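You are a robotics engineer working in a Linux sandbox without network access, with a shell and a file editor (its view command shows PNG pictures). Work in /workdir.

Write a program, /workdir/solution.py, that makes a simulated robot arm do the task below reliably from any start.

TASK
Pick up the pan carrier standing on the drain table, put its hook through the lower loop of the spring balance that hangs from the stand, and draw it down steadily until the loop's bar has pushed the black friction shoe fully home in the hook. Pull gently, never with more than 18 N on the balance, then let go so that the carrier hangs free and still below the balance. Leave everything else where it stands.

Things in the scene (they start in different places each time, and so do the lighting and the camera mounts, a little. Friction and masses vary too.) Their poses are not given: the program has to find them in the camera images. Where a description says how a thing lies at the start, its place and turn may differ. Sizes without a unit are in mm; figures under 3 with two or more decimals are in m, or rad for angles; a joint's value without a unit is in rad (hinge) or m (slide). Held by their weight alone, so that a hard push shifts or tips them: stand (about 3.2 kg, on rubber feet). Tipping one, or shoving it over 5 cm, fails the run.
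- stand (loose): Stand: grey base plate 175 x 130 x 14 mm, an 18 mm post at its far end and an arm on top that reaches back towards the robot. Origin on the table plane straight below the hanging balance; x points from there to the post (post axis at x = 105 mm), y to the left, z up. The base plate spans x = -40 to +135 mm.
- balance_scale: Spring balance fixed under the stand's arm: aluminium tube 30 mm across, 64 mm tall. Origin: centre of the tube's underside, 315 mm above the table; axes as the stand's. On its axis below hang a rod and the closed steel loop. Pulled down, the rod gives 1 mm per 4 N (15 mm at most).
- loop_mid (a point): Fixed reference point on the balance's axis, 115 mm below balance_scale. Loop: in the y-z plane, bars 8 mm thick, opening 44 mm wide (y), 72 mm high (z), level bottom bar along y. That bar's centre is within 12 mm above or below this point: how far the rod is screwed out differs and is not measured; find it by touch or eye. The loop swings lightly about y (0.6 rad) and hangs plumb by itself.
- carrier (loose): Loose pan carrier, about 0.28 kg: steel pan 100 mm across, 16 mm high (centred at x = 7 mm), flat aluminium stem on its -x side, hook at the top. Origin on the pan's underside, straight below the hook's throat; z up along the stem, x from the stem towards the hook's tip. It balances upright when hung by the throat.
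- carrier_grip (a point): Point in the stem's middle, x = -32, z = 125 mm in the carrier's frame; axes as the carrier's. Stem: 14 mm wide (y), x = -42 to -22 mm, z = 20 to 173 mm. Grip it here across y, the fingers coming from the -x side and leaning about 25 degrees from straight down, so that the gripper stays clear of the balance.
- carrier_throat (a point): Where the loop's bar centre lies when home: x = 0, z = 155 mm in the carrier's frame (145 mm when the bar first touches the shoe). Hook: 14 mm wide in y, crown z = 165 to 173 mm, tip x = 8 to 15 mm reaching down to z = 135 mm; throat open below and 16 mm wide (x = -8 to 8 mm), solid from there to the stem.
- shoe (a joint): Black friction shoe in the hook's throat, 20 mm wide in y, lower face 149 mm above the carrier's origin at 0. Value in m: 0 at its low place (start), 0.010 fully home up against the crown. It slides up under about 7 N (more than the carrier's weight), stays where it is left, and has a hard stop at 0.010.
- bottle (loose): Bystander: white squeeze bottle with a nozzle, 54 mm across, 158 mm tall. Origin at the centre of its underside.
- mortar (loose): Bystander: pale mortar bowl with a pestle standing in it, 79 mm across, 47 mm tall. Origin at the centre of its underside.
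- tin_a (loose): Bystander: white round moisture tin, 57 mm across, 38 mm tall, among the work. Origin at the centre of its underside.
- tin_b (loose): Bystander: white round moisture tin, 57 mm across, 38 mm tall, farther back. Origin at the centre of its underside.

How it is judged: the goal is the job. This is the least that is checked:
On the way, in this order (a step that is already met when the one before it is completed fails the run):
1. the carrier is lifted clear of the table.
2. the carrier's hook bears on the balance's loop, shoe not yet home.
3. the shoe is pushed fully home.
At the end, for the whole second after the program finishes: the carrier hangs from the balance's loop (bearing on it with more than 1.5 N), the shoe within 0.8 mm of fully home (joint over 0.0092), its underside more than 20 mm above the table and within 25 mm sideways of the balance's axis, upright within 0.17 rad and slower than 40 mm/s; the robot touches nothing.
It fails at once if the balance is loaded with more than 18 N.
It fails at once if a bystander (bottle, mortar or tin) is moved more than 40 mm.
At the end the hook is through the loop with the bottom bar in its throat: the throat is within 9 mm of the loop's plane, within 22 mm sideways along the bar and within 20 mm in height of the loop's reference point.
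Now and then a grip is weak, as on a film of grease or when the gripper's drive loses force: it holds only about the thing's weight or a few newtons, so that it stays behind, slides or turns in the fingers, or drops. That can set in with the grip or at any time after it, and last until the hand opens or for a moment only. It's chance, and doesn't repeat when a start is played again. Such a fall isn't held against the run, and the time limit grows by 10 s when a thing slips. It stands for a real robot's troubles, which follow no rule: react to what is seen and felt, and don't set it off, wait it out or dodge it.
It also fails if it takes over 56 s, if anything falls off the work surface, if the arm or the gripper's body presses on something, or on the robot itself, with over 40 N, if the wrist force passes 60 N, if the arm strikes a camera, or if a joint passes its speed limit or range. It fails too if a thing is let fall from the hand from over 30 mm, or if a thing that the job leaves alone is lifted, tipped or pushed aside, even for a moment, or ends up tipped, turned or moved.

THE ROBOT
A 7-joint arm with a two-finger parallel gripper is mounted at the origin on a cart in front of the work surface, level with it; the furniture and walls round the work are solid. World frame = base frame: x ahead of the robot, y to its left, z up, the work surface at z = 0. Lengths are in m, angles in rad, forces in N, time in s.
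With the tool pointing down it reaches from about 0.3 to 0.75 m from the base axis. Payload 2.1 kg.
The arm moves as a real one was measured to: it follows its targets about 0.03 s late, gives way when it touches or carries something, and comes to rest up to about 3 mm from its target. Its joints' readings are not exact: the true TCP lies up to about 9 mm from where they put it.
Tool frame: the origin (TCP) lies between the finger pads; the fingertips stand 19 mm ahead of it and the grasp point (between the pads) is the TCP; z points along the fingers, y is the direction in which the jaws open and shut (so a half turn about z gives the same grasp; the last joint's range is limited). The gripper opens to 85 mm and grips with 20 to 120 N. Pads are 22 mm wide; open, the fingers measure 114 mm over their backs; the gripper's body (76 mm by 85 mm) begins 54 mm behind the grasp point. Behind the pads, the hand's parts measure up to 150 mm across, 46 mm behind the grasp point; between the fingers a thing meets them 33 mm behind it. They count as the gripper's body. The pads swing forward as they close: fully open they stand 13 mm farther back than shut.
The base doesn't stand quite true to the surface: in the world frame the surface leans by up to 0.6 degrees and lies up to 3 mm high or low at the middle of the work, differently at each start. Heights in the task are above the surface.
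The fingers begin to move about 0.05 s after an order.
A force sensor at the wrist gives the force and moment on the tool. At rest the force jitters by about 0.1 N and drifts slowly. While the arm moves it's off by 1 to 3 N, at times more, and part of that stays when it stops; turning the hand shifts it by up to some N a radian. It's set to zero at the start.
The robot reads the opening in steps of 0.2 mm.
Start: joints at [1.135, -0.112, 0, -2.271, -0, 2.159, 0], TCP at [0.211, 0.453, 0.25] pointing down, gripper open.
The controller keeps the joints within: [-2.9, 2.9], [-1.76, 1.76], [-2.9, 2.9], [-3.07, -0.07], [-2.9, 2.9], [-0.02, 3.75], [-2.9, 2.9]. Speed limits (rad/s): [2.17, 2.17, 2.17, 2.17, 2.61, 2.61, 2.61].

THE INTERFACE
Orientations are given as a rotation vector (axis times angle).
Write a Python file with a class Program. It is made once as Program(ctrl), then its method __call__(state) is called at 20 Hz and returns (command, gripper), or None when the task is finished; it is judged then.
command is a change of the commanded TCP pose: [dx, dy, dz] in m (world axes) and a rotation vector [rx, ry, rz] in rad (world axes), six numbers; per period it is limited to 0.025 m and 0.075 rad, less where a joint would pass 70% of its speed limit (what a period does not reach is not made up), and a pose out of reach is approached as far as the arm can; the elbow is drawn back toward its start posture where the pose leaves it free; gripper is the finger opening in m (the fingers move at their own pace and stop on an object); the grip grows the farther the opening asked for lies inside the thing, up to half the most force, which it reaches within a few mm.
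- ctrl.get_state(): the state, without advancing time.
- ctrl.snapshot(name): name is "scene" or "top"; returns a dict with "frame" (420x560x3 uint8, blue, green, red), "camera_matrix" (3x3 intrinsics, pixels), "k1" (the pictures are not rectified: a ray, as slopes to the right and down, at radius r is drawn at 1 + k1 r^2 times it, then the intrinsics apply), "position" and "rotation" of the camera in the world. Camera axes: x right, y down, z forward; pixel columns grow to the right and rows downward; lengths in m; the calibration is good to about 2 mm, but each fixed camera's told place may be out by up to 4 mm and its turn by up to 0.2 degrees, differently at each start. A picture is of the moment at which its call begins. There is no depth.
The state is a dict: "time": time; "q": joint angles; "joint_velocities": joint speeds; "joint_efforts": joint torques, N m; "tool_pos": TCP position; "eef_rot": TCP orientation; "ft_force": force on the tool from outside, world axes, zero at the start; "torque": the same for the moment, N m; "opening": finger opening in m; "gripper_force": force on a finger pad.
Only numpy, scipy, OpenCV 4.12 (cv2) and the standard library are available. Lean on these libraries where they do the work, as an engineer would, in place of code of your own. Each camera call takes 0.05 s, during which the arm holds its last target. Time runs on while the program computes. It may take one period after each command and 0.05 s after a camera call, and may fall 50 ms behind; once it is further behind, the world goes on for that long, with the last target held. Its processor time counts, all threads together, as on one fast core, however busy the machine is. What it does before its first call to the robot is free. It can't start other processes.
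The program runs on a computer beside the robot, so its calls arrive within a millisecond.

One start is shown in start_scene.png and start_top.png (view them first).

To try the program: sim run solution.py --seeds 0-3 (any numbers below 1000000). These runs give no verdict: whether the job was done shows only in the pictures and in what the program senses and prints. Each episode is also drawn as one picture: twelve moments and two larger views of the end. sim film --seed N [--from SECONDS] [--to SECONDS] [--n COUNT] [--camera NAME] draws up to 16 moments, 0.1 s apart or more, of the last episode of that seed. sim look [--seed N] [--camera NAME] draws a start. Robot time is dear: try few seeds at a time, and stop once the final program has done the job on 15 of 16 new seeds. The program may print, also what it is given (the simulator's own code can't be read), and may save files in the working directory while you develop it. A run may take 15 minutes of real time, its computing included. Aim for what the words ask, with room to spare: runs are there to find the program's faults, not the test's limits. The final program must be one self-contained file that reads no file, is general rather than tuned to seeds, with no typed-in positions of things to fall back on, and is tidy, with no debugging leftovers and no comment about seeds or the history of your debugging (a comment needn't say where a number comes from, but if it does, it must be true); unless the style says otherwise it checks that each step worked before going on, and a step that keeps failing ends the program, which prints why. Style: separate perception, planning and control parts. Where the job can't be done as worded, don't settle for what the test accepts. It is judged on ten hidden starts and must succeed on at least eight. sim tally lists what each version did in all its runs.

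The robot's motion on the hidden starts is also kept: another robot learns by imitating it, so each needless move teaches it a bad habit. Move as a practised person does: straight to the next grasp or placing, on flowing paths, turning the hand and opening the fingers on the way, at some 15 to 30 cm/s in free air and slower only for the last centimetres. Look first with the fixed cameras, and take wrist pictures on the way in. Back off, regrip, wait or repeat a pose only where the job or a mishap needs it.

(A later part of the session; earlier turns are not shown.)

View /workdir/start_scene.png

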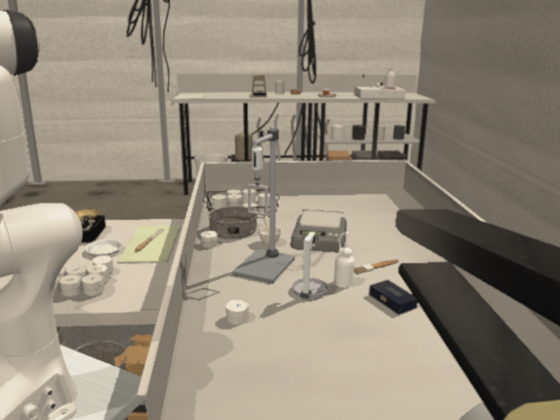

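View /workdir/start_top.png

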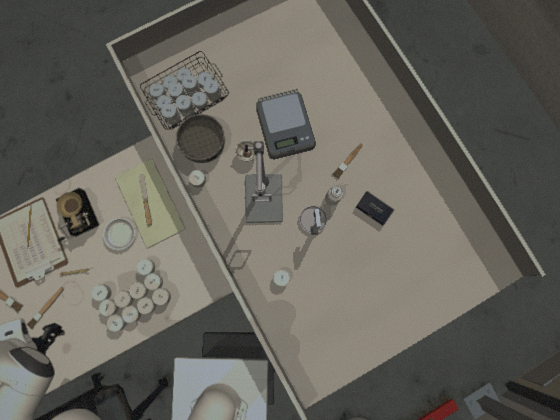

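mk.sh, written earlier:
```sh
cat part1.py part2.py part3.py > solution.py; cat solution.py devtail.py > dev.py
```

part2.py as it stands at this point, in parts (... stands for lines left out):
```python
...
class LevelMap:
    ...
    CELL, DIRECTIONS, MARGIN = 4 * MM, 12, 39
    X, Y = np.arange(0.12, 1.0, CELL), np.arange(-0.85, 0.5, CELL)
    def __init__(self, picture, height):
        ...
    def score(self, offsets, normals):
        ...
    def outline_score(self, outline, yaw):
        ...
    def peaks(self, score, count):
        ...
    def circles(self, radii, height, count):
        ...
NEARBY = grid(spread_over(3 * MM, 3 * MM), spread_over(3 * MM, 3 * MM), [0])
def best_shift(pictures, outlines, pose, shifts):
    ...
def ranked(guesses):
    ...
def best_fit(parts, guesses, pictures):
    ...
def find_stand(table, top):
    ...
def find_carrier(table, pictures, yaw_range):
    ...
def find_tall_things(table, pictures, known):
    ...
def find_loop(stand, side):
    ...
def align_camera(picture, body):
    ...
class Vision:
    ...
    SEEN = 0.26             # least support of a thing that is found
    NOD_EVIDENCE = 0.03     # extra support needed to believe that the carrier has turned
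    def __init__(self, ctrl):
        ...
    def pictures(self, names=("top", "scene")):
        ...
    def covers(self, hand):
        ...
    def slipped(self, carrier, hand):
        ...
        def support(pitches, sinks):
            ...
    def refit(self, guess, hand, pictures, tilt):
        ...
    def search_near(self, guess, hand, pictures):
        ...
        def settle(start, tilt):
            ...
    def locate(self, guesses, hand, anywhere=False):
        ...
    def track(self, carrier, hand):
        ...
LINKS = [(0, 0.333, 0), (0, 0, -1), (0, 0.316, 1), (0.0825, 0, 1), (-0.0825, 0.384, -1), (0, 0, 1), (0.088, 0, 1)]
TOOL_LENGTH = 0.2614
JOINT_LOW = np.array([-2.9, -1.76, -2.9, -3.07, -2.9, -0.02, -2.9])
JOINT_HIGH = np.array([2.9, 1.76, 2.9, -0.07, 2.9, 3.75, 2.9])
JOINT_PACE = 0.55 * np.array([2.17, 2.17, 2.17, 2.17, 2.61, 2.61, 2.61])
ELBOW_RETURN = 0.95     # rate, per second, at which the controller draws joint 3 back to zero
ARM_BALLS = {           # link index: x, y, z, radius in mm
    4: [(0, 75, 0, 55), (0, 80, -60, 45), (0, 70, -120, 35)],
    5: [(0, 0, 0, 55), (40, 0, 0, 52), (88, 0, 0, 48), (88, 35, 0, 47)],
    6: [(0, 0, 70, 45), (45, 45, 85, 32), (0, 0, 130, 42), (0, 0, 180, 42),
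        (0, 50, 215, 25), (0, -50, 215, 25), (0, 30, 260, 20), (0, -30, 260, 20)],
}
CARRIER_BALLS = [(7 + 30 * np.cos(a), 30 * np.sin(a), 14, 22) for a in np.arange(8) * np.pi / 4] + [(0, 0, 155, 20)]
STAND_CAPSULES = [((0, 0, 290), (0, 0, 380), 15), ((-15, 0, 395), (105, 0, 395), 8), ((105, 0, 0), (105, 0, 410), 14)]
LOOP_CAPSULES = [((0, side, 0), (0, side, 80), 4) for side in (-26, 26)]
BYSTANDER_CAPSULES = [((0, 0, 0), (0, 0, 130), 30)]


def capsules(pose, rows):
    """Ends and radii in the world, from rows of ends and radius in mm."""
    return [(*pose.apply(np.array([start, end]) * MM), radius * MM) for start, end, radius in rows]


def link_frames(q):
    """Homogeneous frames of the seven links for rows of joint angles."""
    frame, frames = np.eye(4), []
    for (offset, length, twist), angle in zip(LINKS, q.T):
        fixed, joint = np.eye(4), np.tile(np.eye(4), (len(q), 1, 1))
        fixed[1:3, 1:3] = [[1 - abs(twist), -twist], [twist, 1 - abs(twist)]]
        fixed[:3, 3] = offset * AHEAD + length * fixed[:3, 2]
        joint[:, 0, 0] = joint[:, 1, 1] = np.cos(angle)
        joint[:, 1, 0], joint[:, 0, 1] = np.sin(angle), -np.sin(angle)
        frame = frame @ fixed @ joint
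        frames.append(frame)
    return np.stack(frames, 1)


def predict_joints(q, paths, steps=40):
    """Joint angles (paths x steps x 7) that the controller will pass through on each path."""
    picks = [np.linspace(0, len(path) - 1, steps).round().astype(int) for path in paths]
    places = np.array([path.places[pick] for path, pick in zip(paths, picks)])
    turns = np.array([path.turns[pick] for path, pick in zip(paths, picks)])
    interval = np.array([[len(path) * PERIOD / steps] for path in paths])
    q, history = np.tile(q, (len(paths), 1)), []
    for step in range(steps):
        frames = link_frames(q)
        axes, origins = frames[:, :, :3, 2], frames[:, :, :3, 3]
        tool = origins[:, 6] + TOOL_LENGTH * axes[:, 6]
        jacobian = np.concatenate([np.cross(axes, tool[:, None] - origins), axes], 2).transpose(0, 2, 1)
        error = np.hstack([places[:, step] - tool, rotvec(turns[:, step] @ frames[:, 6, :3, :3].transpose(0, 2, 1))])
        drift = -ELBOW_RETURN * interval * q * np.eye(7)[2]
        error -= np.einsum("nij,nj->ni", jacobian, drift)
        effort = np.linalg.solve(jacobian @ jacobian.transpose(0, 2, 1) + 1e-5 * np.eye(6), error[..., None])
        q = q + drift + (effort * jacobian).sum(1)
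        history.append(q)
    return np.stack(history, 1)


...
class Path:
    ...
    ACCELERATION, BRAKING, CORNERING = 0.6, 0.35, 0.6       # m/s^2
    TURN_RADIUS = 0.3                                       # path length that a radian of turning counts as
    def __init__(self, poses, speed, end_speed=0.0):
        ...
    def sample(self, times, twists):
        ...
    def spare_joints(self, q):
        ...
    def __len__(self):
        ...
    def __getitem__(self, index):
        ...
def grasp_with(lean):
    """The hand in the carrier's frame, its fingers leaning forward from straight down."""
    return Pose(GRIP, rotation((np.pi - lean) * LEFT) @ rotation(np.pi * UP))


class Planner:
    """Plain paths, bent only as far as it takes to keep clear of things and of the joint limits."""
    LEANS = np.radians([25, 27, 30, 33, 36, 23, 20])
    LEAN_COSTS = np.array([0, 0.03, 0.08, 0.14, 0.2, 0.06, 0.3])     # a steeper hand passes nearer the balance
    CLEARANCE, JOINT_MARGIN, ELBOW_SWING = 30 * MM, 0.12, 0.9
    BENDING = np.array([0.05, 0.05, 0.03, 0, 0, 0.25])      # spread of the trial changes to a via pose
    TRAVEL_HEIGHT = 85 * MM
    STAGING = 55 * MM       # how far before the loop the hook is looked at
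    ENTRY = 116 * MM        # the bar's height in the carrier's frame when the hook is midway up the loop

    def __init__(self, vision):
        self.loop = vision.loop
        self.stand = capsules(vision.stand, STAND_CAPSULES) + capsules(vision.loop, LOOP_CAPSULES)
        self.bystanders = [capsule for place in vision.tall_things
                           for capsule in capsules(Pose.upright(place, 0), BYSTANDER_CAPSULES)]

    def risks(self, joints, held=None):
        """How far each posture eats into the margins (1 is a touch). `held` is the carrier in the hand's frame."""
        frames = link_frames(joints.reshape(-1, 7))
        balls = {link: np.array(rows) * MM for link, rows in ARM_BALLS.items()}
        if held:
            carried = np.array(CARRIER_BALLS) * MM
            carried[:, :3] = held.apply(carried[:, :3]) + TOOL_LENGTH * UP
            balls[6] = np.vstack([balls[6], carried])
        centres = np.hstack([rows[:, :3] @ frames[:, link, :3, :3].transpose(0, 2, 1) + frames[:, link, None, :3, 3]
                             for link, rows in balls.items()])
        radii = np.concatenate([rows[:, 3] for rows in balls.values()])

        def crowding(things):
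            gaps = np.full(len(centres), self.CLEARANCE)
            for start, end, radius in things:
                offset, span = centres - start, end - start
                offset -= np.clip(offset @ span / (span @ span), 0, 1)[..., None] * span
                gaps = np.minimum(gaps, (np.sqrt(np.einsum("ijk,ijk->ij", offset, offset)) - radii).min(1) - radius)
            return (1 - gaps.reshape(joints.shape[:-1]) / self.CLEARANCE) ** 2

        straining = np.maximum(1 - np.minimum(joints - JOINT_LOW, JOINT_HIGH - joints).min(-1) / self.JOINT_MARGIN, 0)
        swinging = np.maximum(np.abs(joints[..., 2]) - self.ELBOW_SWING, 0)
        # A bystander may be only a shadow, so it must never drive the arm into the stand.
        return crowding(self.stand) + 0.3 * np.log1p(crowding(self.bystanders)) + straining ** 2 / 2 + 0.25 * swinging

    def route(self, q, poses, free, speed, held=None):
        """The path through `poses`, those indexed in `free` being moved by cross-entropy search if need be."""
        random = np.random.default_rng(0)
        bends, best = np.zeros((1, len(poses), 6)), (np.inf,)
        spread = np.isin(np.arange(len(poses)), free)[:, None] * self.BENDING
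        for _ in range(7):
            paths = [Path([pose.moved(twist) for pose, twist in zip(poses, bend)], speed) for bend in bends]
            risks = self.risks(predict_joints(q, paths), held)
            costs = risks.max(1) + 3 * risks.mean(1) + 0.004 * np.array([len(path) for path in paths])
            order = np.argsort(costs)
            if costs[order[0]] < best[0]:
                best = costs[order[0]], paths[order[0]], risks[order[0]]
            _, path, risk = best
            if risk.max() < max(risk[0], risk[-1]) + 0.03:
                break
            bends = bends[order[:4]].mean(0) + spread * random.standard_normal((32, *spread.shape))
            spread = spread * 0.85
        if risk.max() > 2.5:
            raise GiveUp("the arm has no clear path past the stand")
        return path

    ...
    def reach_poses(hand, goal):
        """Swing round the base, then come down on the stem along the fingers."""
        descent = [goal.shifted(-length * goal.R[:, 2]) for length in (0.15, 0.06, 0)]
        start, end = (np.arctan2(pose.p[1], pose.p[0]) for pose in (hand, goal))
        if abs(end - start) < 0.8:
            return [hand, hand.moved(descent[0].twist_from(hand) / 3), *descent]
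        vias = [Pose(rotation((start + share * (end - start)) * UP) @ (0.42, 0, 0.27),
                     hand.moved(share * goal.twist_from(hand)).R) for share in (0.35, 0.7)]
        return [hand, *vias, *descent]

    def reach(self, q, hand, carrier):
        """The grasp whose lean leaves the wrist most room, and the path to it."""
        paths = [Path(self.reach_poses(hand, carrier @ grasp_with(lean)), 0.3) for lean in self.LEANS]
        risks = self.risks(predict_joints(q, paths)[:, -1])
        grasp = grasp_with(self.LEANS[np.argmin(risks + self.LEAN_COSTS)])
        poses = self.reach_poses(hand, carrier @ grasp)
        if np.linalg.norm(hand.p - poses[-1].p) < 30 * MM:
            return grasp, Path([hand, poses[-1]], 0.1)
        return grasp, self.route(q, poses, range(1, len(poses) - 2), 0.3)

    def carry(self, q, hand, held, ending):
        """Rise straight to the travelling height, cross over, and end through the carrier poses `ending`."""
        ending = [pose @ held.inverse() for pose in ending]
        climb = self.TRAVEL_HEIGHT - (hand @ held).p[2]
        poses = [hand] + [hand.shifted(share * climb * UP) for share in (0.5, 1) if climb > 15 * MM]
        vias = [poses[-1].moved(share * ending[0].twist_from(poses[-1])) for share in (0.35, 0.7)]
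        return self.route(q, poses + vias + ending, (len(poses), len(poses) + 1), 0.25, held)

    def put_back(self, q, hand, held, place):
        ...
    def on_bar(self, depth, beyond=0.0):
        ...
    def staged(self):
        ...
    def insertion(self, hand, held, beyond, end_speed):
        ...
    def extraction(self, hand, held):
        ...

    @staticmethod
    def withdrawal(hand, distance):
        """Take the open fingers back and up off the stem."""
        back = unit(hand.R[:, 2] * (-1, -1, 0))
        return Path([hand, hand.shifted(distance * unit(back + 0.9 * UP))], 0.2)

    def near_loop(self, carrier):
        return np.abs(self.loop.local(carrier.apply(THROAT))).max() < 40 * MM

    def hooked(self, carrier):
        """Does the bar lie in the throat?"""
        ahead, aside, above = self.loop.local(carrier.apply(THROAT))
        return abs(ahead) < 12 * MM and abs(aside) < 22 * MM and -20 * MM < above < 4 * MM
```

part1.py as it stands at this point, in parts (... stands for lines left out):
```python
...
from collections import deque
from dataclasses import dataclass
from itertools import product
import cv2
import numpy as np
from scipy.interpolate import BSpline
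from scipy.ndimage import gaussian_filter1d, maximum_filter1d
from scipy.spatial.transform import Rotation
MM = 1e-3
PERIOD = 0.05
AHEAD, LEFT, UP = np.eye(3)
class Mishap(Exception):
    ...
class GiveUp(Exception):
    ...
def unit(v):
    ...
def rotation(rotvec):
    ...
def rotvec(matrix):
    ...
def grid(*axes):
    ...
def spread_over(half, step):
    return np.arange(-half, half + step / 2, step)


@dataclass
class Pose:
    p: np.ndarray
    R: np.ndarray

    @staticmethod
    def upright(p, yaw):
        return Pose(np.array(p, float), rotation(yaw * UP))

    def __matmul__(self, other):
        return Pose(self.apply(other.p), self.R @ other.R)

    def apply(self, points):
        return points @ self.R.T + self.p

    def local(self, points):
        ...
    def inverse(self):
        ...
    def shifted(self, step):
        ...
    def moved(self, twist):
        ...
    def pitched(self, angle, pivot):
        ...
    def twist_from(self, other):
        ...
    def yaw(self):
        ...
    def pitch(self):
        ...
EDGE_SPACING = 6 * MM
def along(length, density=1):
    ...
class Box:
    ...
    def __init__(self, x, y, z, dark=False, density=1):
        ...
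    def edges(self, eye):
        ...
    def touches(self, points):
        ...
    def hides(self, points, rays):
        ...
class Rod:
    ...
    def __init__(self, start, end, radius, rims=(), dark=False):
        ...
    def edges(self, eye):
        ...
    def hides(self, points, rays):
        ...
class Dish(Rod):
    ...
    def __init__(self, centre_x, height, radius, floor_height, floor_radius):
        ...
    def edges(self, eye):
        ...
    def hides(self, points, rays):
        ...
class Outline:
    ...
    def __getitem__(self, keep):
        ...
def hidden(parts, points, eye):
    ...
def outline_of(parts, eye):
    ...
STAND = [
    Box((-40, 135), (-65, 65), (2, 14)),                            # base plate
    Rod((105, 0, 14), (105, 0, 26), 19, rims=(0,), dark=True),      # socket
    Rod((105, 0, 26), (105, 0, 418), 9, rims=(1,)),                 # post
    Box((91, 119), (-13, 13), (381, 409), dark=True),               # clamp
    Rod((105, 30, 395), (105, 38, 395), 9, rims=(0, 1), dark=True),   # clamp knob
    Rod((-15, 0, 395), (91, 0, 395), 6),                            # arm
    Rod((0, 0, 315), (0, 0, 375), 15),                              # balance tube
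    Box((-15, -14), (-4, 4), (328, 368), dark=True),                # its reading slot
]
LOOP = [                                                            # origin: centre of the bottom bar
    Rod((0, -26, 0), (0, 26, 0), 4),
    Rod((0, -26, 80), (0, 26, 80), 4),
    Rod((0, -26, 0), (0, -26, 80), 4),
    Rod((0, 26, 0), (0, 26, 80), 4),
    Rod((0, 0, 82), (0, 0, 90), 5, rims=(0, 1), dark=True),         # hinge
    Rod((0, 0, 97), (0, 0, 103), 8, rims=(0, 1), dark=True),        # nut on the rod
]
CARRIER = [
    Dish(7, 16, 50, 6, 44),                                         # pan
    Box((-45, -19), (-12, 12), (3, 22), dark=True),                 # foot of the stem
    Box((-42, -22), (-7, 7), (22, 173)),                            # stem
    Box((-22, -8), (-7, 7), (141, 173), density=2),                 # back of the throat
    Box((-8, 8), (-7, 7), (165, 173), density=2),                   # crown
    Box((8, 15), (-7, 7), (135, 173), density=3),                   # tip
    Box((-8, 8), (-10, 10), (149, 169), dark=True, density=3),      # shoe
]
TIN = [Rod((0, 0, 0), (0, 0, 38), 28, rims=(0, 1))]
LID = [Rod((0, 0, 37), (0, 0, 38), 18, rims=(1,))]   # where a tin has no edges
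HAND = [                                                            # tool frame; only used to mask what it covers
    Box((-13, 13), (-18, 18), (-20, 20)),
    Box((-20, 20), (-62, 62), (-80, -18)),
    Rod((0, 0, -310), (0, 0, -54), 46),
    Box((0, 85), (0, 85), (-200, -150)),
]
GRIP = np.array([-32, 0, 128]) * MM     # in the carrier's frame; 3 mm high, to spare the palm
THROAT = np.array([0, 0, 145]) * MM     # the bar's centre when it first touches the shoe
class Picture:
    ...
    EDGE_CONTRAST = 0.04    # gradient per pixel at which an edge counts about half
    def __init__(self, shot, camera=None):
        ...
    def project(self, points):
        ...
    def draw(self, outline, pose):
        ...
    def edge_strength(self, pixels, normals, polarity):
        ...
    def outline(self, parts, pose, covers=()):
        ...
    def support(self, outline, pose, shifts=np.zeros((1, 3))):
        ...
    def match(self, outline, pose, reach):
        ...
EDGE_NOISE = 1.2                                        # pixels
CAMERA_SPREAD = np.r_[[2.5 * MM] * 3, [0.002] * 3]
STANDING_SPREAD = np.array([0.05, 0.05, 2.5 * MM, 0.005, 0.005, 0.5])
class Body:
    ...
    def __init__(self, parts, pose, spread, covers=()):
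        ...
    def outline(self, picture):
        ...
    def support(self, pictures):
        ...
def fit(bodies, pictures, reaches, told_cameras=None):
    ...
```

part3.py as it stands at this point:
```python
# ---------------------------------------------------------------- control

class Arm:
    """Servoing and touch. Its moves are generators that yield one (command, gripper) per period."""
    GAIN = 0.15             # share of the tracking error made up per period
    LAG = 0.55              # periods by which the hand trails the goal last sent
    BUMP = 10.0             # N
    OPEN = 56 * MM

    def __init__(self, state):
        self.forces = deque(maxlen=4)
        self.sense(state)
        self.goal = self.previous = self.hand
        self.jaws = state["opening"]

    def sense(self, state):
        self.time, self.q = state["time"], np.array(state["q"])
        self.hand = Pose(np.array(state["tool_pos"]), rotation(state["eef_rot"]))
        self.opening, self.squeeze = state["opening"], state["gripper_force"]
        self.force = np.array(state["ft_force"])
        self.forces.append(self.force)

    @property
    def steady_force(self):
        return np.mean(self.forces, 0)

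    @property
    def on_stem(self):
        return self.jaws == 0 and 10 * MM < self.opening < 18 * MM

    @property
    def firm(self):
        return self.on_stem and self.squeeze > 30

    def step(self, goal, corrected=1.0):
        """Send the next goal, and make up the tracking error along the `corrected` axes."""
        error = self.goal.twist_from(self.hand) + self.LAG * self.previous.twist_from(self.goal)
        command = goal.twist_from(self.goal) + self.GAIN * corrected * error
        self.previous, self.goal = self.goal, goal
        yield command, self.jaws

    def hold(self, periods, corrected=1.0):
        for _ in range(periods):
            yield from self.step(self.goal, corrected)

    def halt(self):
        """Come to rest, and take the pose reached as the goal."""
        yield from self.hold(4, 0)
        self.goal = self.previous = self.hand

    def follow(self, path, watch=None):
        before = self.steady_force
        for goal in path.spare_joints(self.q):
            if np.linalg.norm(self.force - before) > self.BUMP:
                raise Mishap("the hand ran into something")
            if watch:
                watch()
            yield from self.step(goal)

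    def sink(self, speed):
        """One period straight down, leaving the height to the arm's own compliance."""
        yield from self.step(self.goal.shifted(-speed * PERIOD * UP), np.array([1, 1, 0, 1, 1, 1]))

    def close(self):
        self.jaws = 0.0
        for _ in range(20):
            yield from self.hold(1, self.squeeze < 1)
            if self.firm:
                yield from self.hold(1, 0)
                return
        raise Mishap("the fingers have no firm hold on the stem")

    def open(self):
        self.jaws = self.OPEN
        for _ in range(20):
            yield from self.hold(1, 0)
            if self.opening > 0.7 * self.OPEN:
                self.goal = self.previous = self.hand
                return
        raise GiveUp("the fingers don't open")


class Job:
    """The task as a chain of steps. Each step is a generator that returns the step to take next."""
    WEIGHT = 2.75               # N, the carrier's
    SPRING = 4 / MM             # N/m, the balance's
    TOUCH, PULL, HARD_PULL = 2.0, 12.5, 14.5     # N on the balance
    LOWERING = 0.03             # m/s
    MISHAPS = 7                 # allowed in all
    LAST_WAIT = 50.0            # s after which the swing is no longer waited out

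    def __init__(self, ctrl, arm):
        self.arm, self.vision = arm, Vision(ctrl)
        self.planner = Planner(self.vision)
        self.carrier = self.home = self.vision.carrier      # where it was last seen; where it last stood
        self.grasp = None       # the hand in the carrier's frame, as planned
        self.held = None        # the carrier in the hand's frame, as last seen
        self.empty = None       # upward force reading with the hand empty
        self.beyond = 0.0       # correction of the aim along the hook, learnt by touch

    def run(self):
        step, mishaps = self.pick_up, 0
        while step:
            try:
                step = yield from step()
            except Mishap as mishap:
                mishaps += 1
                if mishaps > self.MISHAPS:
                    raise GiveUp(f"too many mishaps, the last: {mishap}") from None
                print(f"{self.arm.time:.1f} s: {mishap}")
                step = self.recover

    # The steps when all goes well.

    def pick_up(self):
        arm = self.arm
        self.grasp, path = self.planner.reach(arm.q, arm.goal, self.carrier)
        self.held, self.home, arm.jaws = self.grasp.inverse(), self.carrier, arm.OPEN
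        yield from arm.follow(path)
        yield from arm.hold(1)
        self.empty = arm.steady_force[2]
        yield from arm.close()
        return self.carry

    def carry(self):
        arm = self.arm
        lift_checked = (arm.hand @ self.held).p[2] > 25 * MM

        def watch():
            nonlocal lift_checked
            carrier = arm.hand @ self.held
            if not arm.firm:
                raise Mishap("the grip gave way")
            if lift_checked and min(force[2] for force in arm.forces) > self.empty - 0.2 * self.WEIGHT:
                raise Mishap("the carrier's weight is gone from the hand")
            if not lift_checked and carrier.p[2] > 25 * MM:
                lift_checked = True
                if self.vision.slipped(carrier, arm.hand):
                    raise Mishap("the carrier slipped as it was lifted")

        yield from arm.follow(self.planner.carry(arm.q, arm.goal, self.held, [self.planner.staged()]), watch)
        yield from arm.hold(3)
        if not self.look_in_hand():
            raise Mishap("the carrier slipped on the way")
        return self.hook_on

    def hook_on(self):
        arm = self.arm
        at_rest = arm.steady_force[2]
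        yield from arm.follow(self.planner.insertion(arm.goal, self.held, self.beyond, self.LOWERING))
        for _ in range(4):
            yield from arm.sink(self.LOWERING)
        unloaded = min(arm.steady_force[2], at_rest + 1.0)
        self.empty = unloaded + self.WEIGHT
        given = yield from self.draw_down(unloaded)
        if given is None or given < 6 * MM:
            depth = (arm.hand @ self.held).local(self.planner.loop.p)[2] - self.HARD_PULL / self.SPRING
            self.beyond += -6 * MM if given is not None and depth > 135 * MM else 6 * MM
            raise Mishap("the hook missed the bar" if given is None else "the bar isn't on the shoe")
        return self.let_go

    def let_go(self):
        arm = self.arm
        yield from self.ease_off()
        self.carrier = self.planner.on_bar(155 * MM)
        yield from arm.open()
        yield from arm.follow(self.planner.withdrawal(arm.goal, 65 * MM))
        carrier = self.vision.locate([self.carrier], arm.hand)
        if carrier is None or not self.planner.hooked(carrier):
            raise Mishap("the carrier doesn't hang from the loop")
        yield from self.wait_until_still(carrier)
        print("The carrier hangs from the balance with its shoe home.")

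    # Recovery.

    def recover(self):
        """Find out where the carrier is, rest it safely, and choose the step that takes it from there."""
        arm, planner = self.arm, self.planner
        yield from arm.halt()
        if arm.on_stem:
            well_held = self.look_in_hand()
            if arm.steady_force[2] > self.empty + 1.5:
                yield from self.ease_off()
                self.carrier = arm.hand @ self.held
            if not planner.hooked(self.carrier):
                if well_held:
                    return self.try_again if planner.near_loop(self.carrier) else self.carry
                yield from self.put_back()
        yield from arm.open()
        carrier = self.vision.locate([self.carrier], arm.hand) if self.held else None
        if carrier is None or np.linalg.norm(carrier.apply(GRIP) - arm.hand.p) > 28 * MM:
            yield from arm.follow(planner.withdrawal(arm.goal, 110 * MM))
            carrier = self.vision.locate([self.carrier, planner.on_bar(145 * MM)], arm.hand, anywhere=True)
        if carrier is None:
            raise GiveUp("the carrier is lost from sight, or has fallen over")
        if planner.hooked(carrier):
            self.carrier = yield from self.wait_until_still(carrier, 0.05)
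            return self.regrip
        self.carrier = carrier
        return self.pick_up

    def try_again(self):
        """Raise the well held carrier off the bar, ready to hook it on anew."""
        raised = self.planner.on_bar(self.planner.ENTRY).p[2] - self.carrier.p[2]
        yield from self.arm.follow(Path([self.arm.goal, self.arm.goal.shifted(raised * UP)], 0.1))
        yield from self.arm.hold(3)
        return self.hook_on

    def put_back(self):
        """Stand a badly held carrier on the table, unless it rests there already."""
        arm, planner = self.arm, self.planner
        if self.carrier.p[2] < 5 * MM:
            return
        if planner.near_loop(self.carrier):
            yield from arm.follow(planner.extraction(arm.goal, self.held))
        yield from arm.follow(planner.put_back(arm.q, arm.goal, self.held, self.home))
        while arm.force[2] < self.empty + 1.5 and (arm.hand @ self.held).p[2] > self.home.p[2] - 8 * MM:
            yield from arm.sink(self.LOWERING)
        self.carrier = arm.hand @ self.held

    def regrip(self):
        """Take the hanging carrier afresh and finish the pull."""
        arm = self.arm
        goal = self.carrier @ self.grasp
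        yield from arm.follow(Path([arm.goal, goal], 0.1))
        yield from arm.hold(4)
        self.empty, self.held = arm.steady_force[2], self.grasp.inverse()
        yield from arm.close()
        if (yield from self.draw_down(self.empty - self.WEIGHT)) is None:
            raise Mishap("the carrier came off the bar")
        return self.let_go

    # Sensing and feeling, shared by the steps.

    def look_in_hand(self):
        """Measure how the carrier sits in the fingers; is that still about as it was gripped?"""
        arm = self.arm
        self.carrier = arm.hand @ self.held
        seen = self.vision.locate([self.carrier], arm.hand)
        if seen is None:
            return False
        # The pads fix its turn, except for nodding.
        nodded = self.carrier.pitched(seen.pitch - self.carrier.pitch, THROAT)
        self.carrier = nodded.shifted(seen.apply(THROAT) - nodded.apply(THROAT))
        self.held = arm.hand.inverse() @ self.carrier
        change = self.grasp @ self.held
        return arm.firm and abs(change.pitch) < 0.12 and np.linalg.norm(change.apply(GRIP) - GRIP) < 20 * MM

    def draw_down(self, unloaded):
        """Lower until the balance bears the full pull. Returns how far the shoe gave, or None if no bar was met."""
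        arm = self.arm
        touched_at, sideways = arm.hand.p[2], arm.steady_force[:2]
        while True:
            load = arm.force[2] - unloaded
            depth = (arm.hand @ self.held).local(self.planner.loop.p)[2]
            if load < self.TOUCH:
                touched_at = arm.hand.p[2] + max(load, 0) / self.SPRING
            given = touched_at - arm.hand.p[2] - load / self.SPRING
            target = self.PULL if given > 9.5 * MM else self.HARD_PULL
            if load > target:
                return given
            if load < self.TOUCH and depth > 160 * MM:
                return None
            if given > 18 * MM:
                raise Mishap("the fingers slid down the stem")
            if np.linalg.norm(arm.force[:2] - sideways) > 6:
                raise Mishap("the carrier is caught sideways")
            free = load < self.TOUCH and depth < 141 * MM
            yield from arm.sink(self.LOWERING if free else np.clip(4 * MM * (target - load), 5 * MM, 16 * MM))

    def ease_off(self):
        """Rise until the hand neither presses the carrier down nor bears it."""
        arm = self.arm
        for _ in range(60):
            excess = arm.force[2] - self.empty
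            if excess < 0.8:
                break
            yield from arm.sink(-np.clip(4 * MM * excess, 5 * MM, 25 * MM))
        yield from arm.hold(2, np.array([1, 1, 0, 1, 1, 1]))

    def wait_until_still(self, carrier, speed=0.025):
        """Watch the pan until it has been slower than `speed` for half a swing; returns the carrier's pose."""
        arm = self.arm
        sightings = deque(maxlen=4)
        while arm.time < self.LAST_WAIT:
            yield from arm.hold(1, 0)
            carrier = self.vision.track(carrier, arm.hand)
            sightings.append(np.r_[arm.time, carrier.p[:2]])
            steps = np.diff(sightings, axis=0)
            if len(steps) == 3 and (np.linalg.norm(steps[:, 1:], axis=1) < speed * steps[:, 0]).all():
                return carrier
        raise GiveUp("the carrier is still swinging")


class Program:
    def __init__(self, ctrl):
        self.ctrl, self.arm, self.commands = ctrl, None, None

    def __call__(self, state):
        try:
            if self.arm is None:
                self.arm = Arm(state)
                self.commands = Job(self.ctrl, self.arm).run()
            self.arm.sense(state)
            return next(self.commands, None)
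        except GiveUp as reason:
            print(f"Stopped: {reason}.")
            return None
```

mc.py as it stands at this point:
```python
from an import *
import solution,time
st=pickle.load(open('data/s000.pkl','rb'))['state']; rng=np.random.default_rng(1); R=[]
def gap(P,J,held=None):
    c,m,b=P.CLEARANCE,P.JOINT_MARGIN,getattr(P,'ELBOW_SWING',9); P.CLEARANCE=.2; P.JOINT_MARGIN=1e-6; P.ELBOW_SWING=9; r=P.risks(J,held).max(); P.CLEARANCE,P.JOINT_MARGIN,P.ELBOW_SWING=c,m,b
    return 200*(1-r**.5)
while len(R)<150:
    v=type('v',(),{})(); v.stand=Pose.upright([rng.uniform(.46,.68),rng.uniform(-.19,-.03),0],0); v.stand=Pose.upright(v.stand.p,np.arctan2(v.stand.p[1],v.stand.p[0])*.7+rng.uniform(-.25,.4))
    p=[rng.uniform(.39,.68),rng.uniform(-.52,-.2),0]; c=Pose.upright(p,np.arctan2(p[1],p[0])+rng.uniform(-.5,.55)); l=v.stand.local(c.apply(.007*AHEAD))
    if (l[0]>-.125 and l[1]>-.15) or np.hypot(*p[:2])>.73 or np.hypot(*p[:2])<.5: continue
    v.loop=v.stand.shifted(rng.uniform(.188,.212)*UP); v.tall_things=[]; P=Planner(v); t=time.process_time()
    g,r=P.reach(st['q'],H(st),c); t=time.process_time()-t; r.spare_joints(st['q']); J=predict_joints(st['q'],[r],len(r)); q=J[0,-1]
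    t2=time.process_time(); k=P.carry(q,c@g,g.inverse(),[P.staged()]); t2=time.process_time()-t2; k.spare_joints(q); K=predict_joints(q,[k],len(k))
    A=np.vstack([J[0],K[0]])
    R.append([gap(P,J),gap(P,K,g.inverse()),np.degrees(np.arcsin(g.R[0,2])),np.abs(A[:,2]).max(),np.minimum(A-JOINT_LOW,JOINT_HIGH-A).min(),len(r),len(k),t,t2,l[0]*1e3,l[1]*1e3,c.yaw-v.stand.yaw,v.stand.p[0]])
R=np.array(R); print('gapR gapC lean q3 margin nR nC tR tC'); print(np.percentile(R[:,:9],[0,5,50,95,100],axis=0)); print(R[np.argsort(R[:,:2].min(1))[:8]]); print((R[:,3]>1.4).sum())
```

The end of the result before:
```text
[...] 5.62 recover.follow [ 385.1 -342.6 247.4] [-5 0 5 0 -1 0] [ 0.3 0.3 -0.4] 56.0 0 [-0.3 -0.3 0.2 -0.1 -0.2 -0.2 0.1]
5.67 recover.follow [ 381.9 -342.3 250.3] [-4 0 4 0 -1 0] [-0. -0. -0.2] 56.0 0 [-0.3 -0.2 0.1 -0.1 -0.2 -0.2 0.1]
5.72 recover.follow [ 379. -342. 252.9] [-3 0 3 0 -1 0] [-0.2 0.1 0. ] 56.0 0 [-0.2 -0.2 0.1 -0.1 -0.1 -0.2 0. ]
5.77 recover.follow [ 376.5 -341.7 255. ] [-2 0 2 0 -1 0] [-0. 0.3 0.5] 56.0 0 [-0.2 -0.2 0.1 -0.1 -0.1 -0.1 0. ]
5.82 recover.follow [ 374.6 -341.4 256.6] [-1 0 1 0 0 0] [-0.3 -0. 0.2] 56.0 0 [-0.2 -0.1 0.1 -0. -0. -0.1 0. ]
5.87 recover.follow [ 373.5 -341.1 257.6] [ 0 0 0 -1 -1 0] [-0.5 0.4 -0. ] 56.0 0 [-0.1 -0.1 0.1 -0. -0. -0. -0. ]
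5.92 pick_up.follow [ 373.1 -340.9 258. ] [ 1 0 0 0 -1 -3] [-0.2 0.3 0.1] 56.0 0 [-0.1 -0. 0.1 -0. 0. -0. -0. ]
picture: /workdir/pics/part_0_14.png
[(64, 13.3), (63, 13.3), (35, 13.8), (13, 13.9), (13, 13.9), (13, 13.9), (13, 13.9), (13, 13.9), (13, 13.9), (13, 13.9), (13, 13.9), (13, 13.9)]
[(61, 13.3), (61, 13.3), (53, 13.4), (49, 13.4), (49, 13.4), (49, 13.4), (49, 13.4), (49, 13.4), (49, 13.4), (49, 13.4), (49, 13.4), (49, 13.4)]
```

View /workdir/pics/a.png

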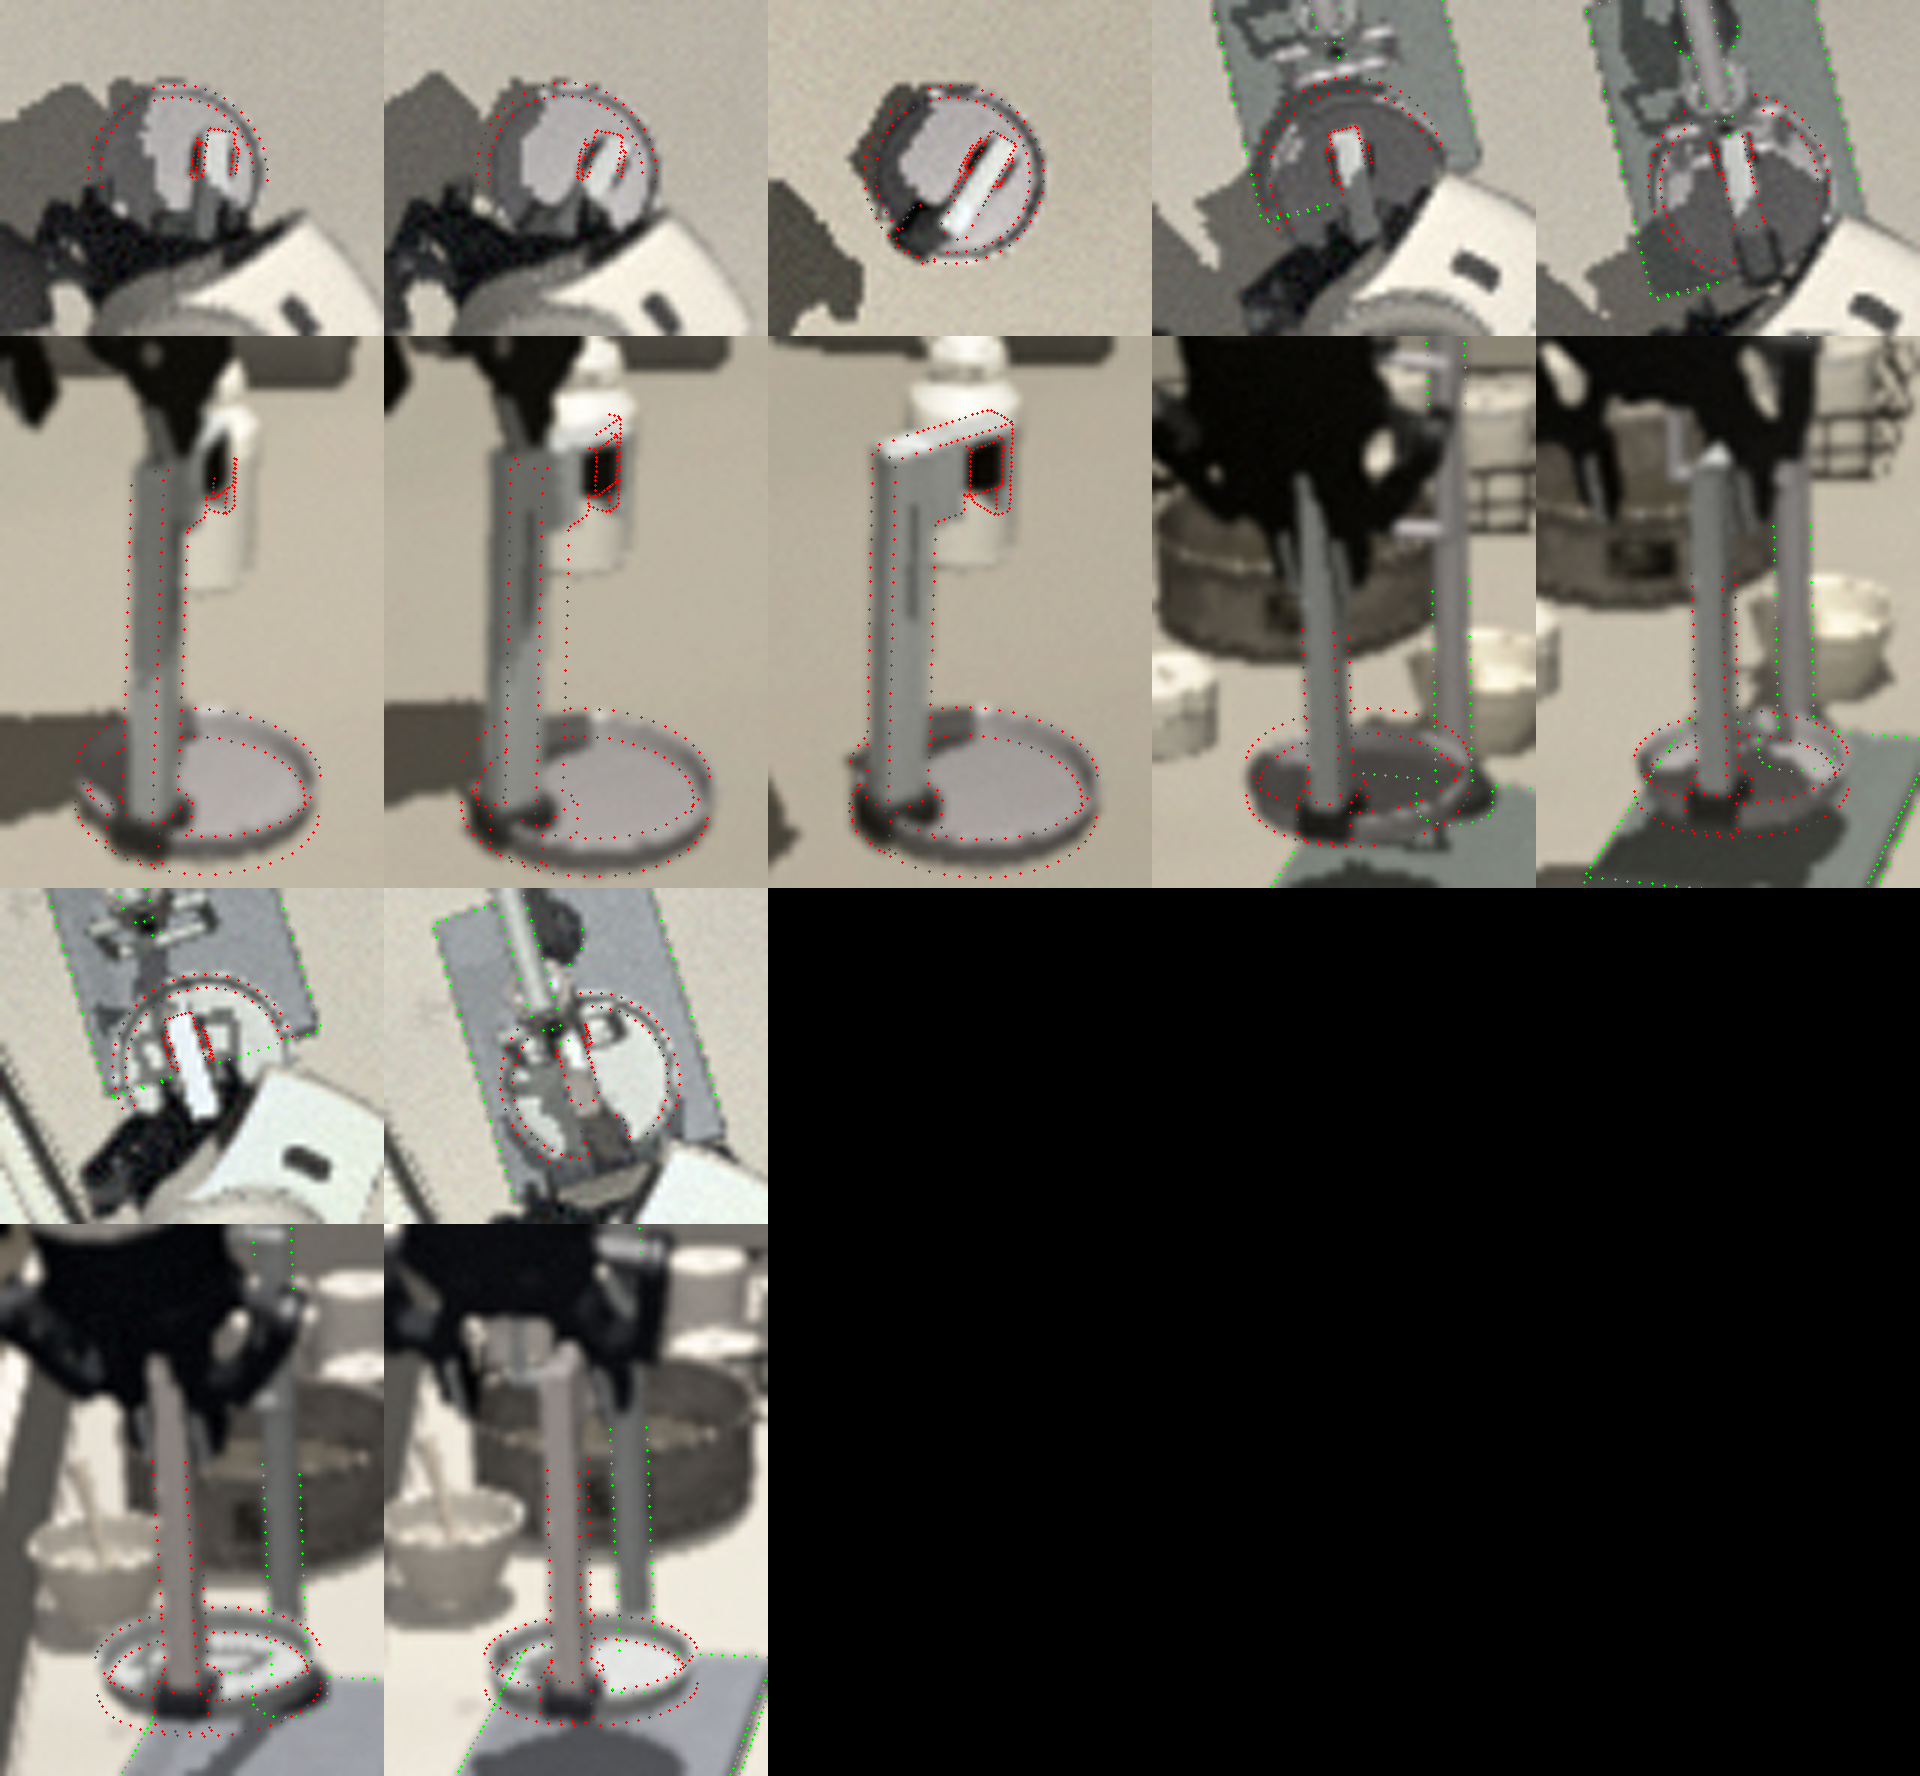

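```bash
cd /workdir; python3 - <<'E'
s=open('part2.py').read()
a=s.index("    def risks(self"); b=s.index("    def route(")
s=s[:a]+'''    def risks(self, joints, held=None, standing=None):
        """How far each posture eats into the margins (1 is a touch).

        `held` is the carrier in the hand's frame; `standing` is a carrier that the open fingers must straddle.
        """
        frames = link_frames(joints.reshape(-1, 7))
        balls = {link: np.array(rows) * MM for link, rows in ARM_BALLS.items()}
        if held:
            carried = np.array(CARRIER_BALLS) * MM
            carried[:, :3] = held.apply(carried[:, :3]) + TOOL_LENGTH * UP
            balls[6] = np.vstack([balls[6], carried])
        risk = crowding(frames, balls, self.stand, self.CLEARANCE)
        # A bystander may be only a shadow, so it must never drive the arm into the stand.
        risk += 0.3 * np.log1p(crowding(frames, balls, self.bystanders, self.CLEARANCE))
        if standing:
            fingers = {6: np.array(OPEN_FINGER_BALLS) * MM}
            risk += crowding(frames, fingers, capsules(standing, CARRIER_CAPSULES), self.FINGER_CLEARANCE)
        straining = np.maximum(1 - np.minimum(joints - JOINT_LOW, JOINT_HIGH - joints).min(-1) / self.JOINT_MARGIN, 0)
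        swinging = np.maximum(np.abs(joints[..., 2]) - self.ELBOW_SWING, 0)
        return risk.reshape(swinging.shape) + straining ** 2 / 2 + swinging / 4

'''+s[b:]
s=s.replace('''def link_frames(q):''','''def crowding(frames, balls, things, clearance):
    """For each set of link frames, the squared share of `clearance` that the balls lack from the capsules."""
    centres = np.hstack([rows[:, :3] @ frames[:, link, :3, :3].transpose(0, 2, 1) + frames[:, link, None, :3, 3]
                         for link, rows in balls.items()])
    radii, gaps = np.concatenate([rows[:, 3] for rows in balls.values()]), np.full(len(frames), clearance)
    for start, end, radius in things:
        offset, span = centres - start, end - start
        offset -= np.clip(offset @ span / (span @ span), 0, 1)[..., None] * span
        gaps = np.minimum(gaps, (np.sqrt(np.einsum("ijk,ijk->ij", offset, offset)) - radii).min(1) - radius)
    return (1 - gaps / clearance) ** 2


def link_frames(q):''')
s=s.replace("STAND_CAPSULES = [","""OPEN_FINGER_BALLS = [(x, y, z, 7) for x in (-7, 7) for y in (-35, 35) for z in (245, 272)]
CARRIER_CAPSULES = [((-32, 0, 0), (-32, 0, 166), 7), ((-38, 0, 167), (10, 0, 167), 7)]
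STAND_CAPSULES = [""")
s=s.replace("    CLEARANCE, JOINT_MARGIN, ELBOW_SWING = 30 * MM, 0.12, 0.9\n","    CLEARANCE, FINGER_CLEARANCE = 30 * MM, 20 * MM\n    JOINT_MARGIN, ELBOW_SWING = 0.12, 1.15\n")
s=s.replace("def route(self, q, poses, free, speed, held=None):","def route(self, q, poses, free, speed, **carrier):").replace("self.risks(predict_joints(q, paths), held)","self.risks(predict_joints(q, paths), **carrier)").replace("0.25, held)","0.25, held=held)")
s=s.replace("for length in (0.15, 0.06, 0)]","for length in (0.17, 0.1, 0.05, 0)]").replace("range(1, len(poses) - 2), 0.3)","range(1, len(poses) - 3), 0.3, standing=carrier)")
s=s.replace("predict_joints(q, paths, steps=40)","predict_joints(q, paths, steps=50)")
a=s.index("    @staticmethod\n    def withdrawal"); b=s.index("    def near_loop")
s=s[:a]+'''    @staticmethod
    def withdrawal(hand, distance, flatter=0.0):
        """Draw the open fingers back along themselves, or on a `flatter` line."""
        return Path([hand, hand.shifted(-distance * unit(hand.R[:, 2] * (1 + flatter, 1 + flatter, 1)))], 0.2)

'''+s[b:]
s=s.replace('''-20 * MM < above < 4 * MM
''','''-20 * MM < above < 4 * MM

    def hangs(self, carrier):
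        """Is the free carrier's weight below the bar, as far down as when it hangs by the throat?"""
        return abs(carrier.pitch) < 0.17 and self.hooked(carrier.pitched(-carrier.pitch, BALANCE_POINT))
''')
open('part2.py','w').write(s)
s=open('part1.py').read()
s=s.replace("touches the shoe\n","touches the shoe\nBALANCE_POINT = np.array([0, 0, 30]) * MM\n")
open('part1.py','w').write(s)
s=open('part3.py').read()
s=s.replace("if np.linalg.norm(self.force - before) > self.BUMP:","if np.linalg.norm(self.force - before) > self.BUMP and self.force @ self.force > before @ before:")
s=s.replace("withdrawal(arm.goal, 65 * MM))","withdrawal(arm.goal, 70 * MM, flatter=1.5))").replace("not self.planner.hooked(carrier):\n            raise Mishap(\"the carrier doesn","not self.planner.hangs(carrier):\n            raise Mishap(\"the carrier doesn")
s=s.replace('''        yield from self.wait_until_still(carrier)
        print("The carrier hangs from the balance with its shoe home.")
''','''        self.carrier = carrier
        return self.finish

    def finish(self):
        yield from self.wait_until_still(0.025)
        print("The carrier hangs from the balance with its shoe home.")
''')
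s=s.replace('''        if planner.hooked(carrier):
            self.carrier = yield from self.wait_until_still(carrier, 0.05)
            return self.regrip
        self.carrier = carrier
        return self.pick_up
''','''        self.carrier = carrier
        if planner.hangs(carrier):
            return self.finish if self.shoe_home else self.regrip
        return self.pick_up
''')
s=s.replace('''        goal = self.carrier @ self.grasp
        yield from arm.follow(Path([arm.goal, goal], 0.1))
''','''        yield from self.wait_until_still(0.05)
        upright = self.carrier.pitched(-self.carrier.pitch, BALANCE_POINT)
        yield from arm.follow(Path([arm.goal, upright @ self.grasp], 0.1))
''')
s=s.replace('''    def wait_until_still(self, carrier, speed=0.025):
        """Watch the pan until it has been slower than `speed` for half a swing; returns the carrier's pose."""''','''    def wait_until_still(self, speed):
        """Watch the hanging carrier's pan until it has been slower than `speed` for half a swing."""''').replace('''            carrier = self.vision.track(carrier, arm.hand)
            sightings.append(np.r_[arm.time, carrier.p[:2]])''','''            self.carrier = self.vision.track(self.carrier, arm.hand)
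            sightings.append(np.r_[arm.time, self.carrier.p[:2]])''').replace("                return carrier\n        raise GiveUp(\"the carrier is still","                return\n        raise GiveUp(\"the carrier is still")
s=s.replace("        self.beyond = 0.0 ","        self.shoe_home = False\n        self.beyond = 0.0 ")
s=s.replace('''        yield from self.ease_off()
        self.carrier = self.planner.on_bar(155 * MM)''','''        self.shoe_home, self.carrier = True, self.planner.on_bar(155 * MM)
        yield from self.ease_off()''')
s=s.replace("        if given is None or given < 6 * MM:","        if given is None or (given < 6 * MM and not self.shoe_moved):").replace("        self.shoe_home = False\n","        self.shoe_moved = self.shoe_home = False\n").replace('''            target = self.PULL''','''            self.shoe_moved |= given > 4 * MM
            target = self.PULL''')
s=s.replace("self.vision.locate([self.carrier], arm.hand) if self.held else None","self.vision.locate([self.carrier], arm.hand)")
open('part3.py','w').write(s)
E
cat > mkf.sh <<'E'
# usage: mkf.sh name 'condition' padforce [periods]
cat dev.py > $1.py; cat >> $1.py <<F
def fault(s,st,names,r):
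    tag='.'.join(names[1:3]); s.n=getattr(s,'n',0)+1 if tag==getattr(s,'tag',None) else 0; s.tag=tag
    if not getattr(s,'weak',0) and ($2): s.weak=1; s.w=st['opening']+.0006; s.k=0; print('inject',round(st['time'],2))
    if getattr(s,'weak',0)==1:
        s.k+=1
        if r[1]>0.02 or s.k>${4:-9999}: s.weak=2
        else:
            if s.k>4: s.w+=np.clip((st.get('real',0)-$3)/400,-.02,.02)*1e-3
            return r[0], s.w
    return r
F
E
sh mk.sh; sed -i "s/c,m,b=P.CLEARANCE/c,m,b=P.CLEARANCE/; s/R.append(\[gap(P,J),/fg=20*(1-crowding(link_frames(J[0]),{6:np.array(OPEN_FINGER_BALLS)*MM},capsules(c,CARRIER_CAPSULES),.02).max()**.5); FG.append(fg); R.append([gap(P,J),/; s/R=\[\]/R=[];FG=[]/" mc.py; echo "print('finger gap',np.percentile(FG,[0,5,50]))" >> mc.py; sed -i 's/^    g,r=P.reach(st\[.q.\],H(st),c); t=/    try: g,r=P.reach(st["q"],H(st),c); P.carry(predict_joints(st["q"],[r])[0,-1],c@g,g.inverse(),[P.staged()])\n    except GiveUp: print("giveup",l,c.yaw-v.stand.yaw); continue\n    t=/' mc.py;  OMP_NUM_THREADS=1 python3 mc.py
```

```text
giveup [ 0.07 -0.15  0.  ] -0.9641543084699397
giveup [ 0.14 -0.16  0.  ] -0.7781923028141355
giveup [ 0.15 -0.2   0.  ] -0.8452731427864645
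gapR gapC lean q3 margin nR nC tR tC
[[      -7.7  -5094955.39       23.          0.25       -0.04       72.         35.          0.04        0.01]
 [      14.33       10.42       25.          0.31        0.07       75.         37.          0.04        0.01]
 [     100.96       32.31       25.          0.6         0.28       85.         46.          0.05        0.01]
 [     200.         36.84       30.          1.04        0.35       95.1        56.55        0.16        0.06]
 [     200.         36.84       36.          2.62        0.37      113.         72.          0.52        0.28]]
[[      15.66 -5094955.39       30.          1.02       -0.04       94.         51.          0.12        0.05      168.4      -175.26        0.06        0.46]
 [      -7.7        -8.75       30.          0.53        0.1        91.         72.          0.52        0.24      125.87     -188.21       -0.79        0.5 ]
 [      -2.77       -8.45       36.          2.44        0.11      113.         72.          0.26        0.23      134.96     -168.4        -0.07        0.48]
 [      -1.42        2.23       30.          0.6         0.05       89.         69.          0.49        0.23      185.23     -179.46       -0.69        0.49]
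 [       2.86        2.81       30.          1.27        0.1       110.         41.          0.13        0.01       87.62     -171.79       -0.03        0.51]
 [       3.17        3.74       23.          0.58        0.21       81.         40.          0.04        0.01       72.88     -211.39       -0.39        0.5 ]
 [       3.91        4.63       23.          0.6         0.33       88.         50.          0.16        0.05       89.25     -150.46       -0.65        0.56]
 [       8.21        8.71       27.          0.42        0.27       90.         57.          0.21        0.05      126.5      -181.3        -0.7         0.55]]
3
finger gap [19.26 20.   20.  ]
```

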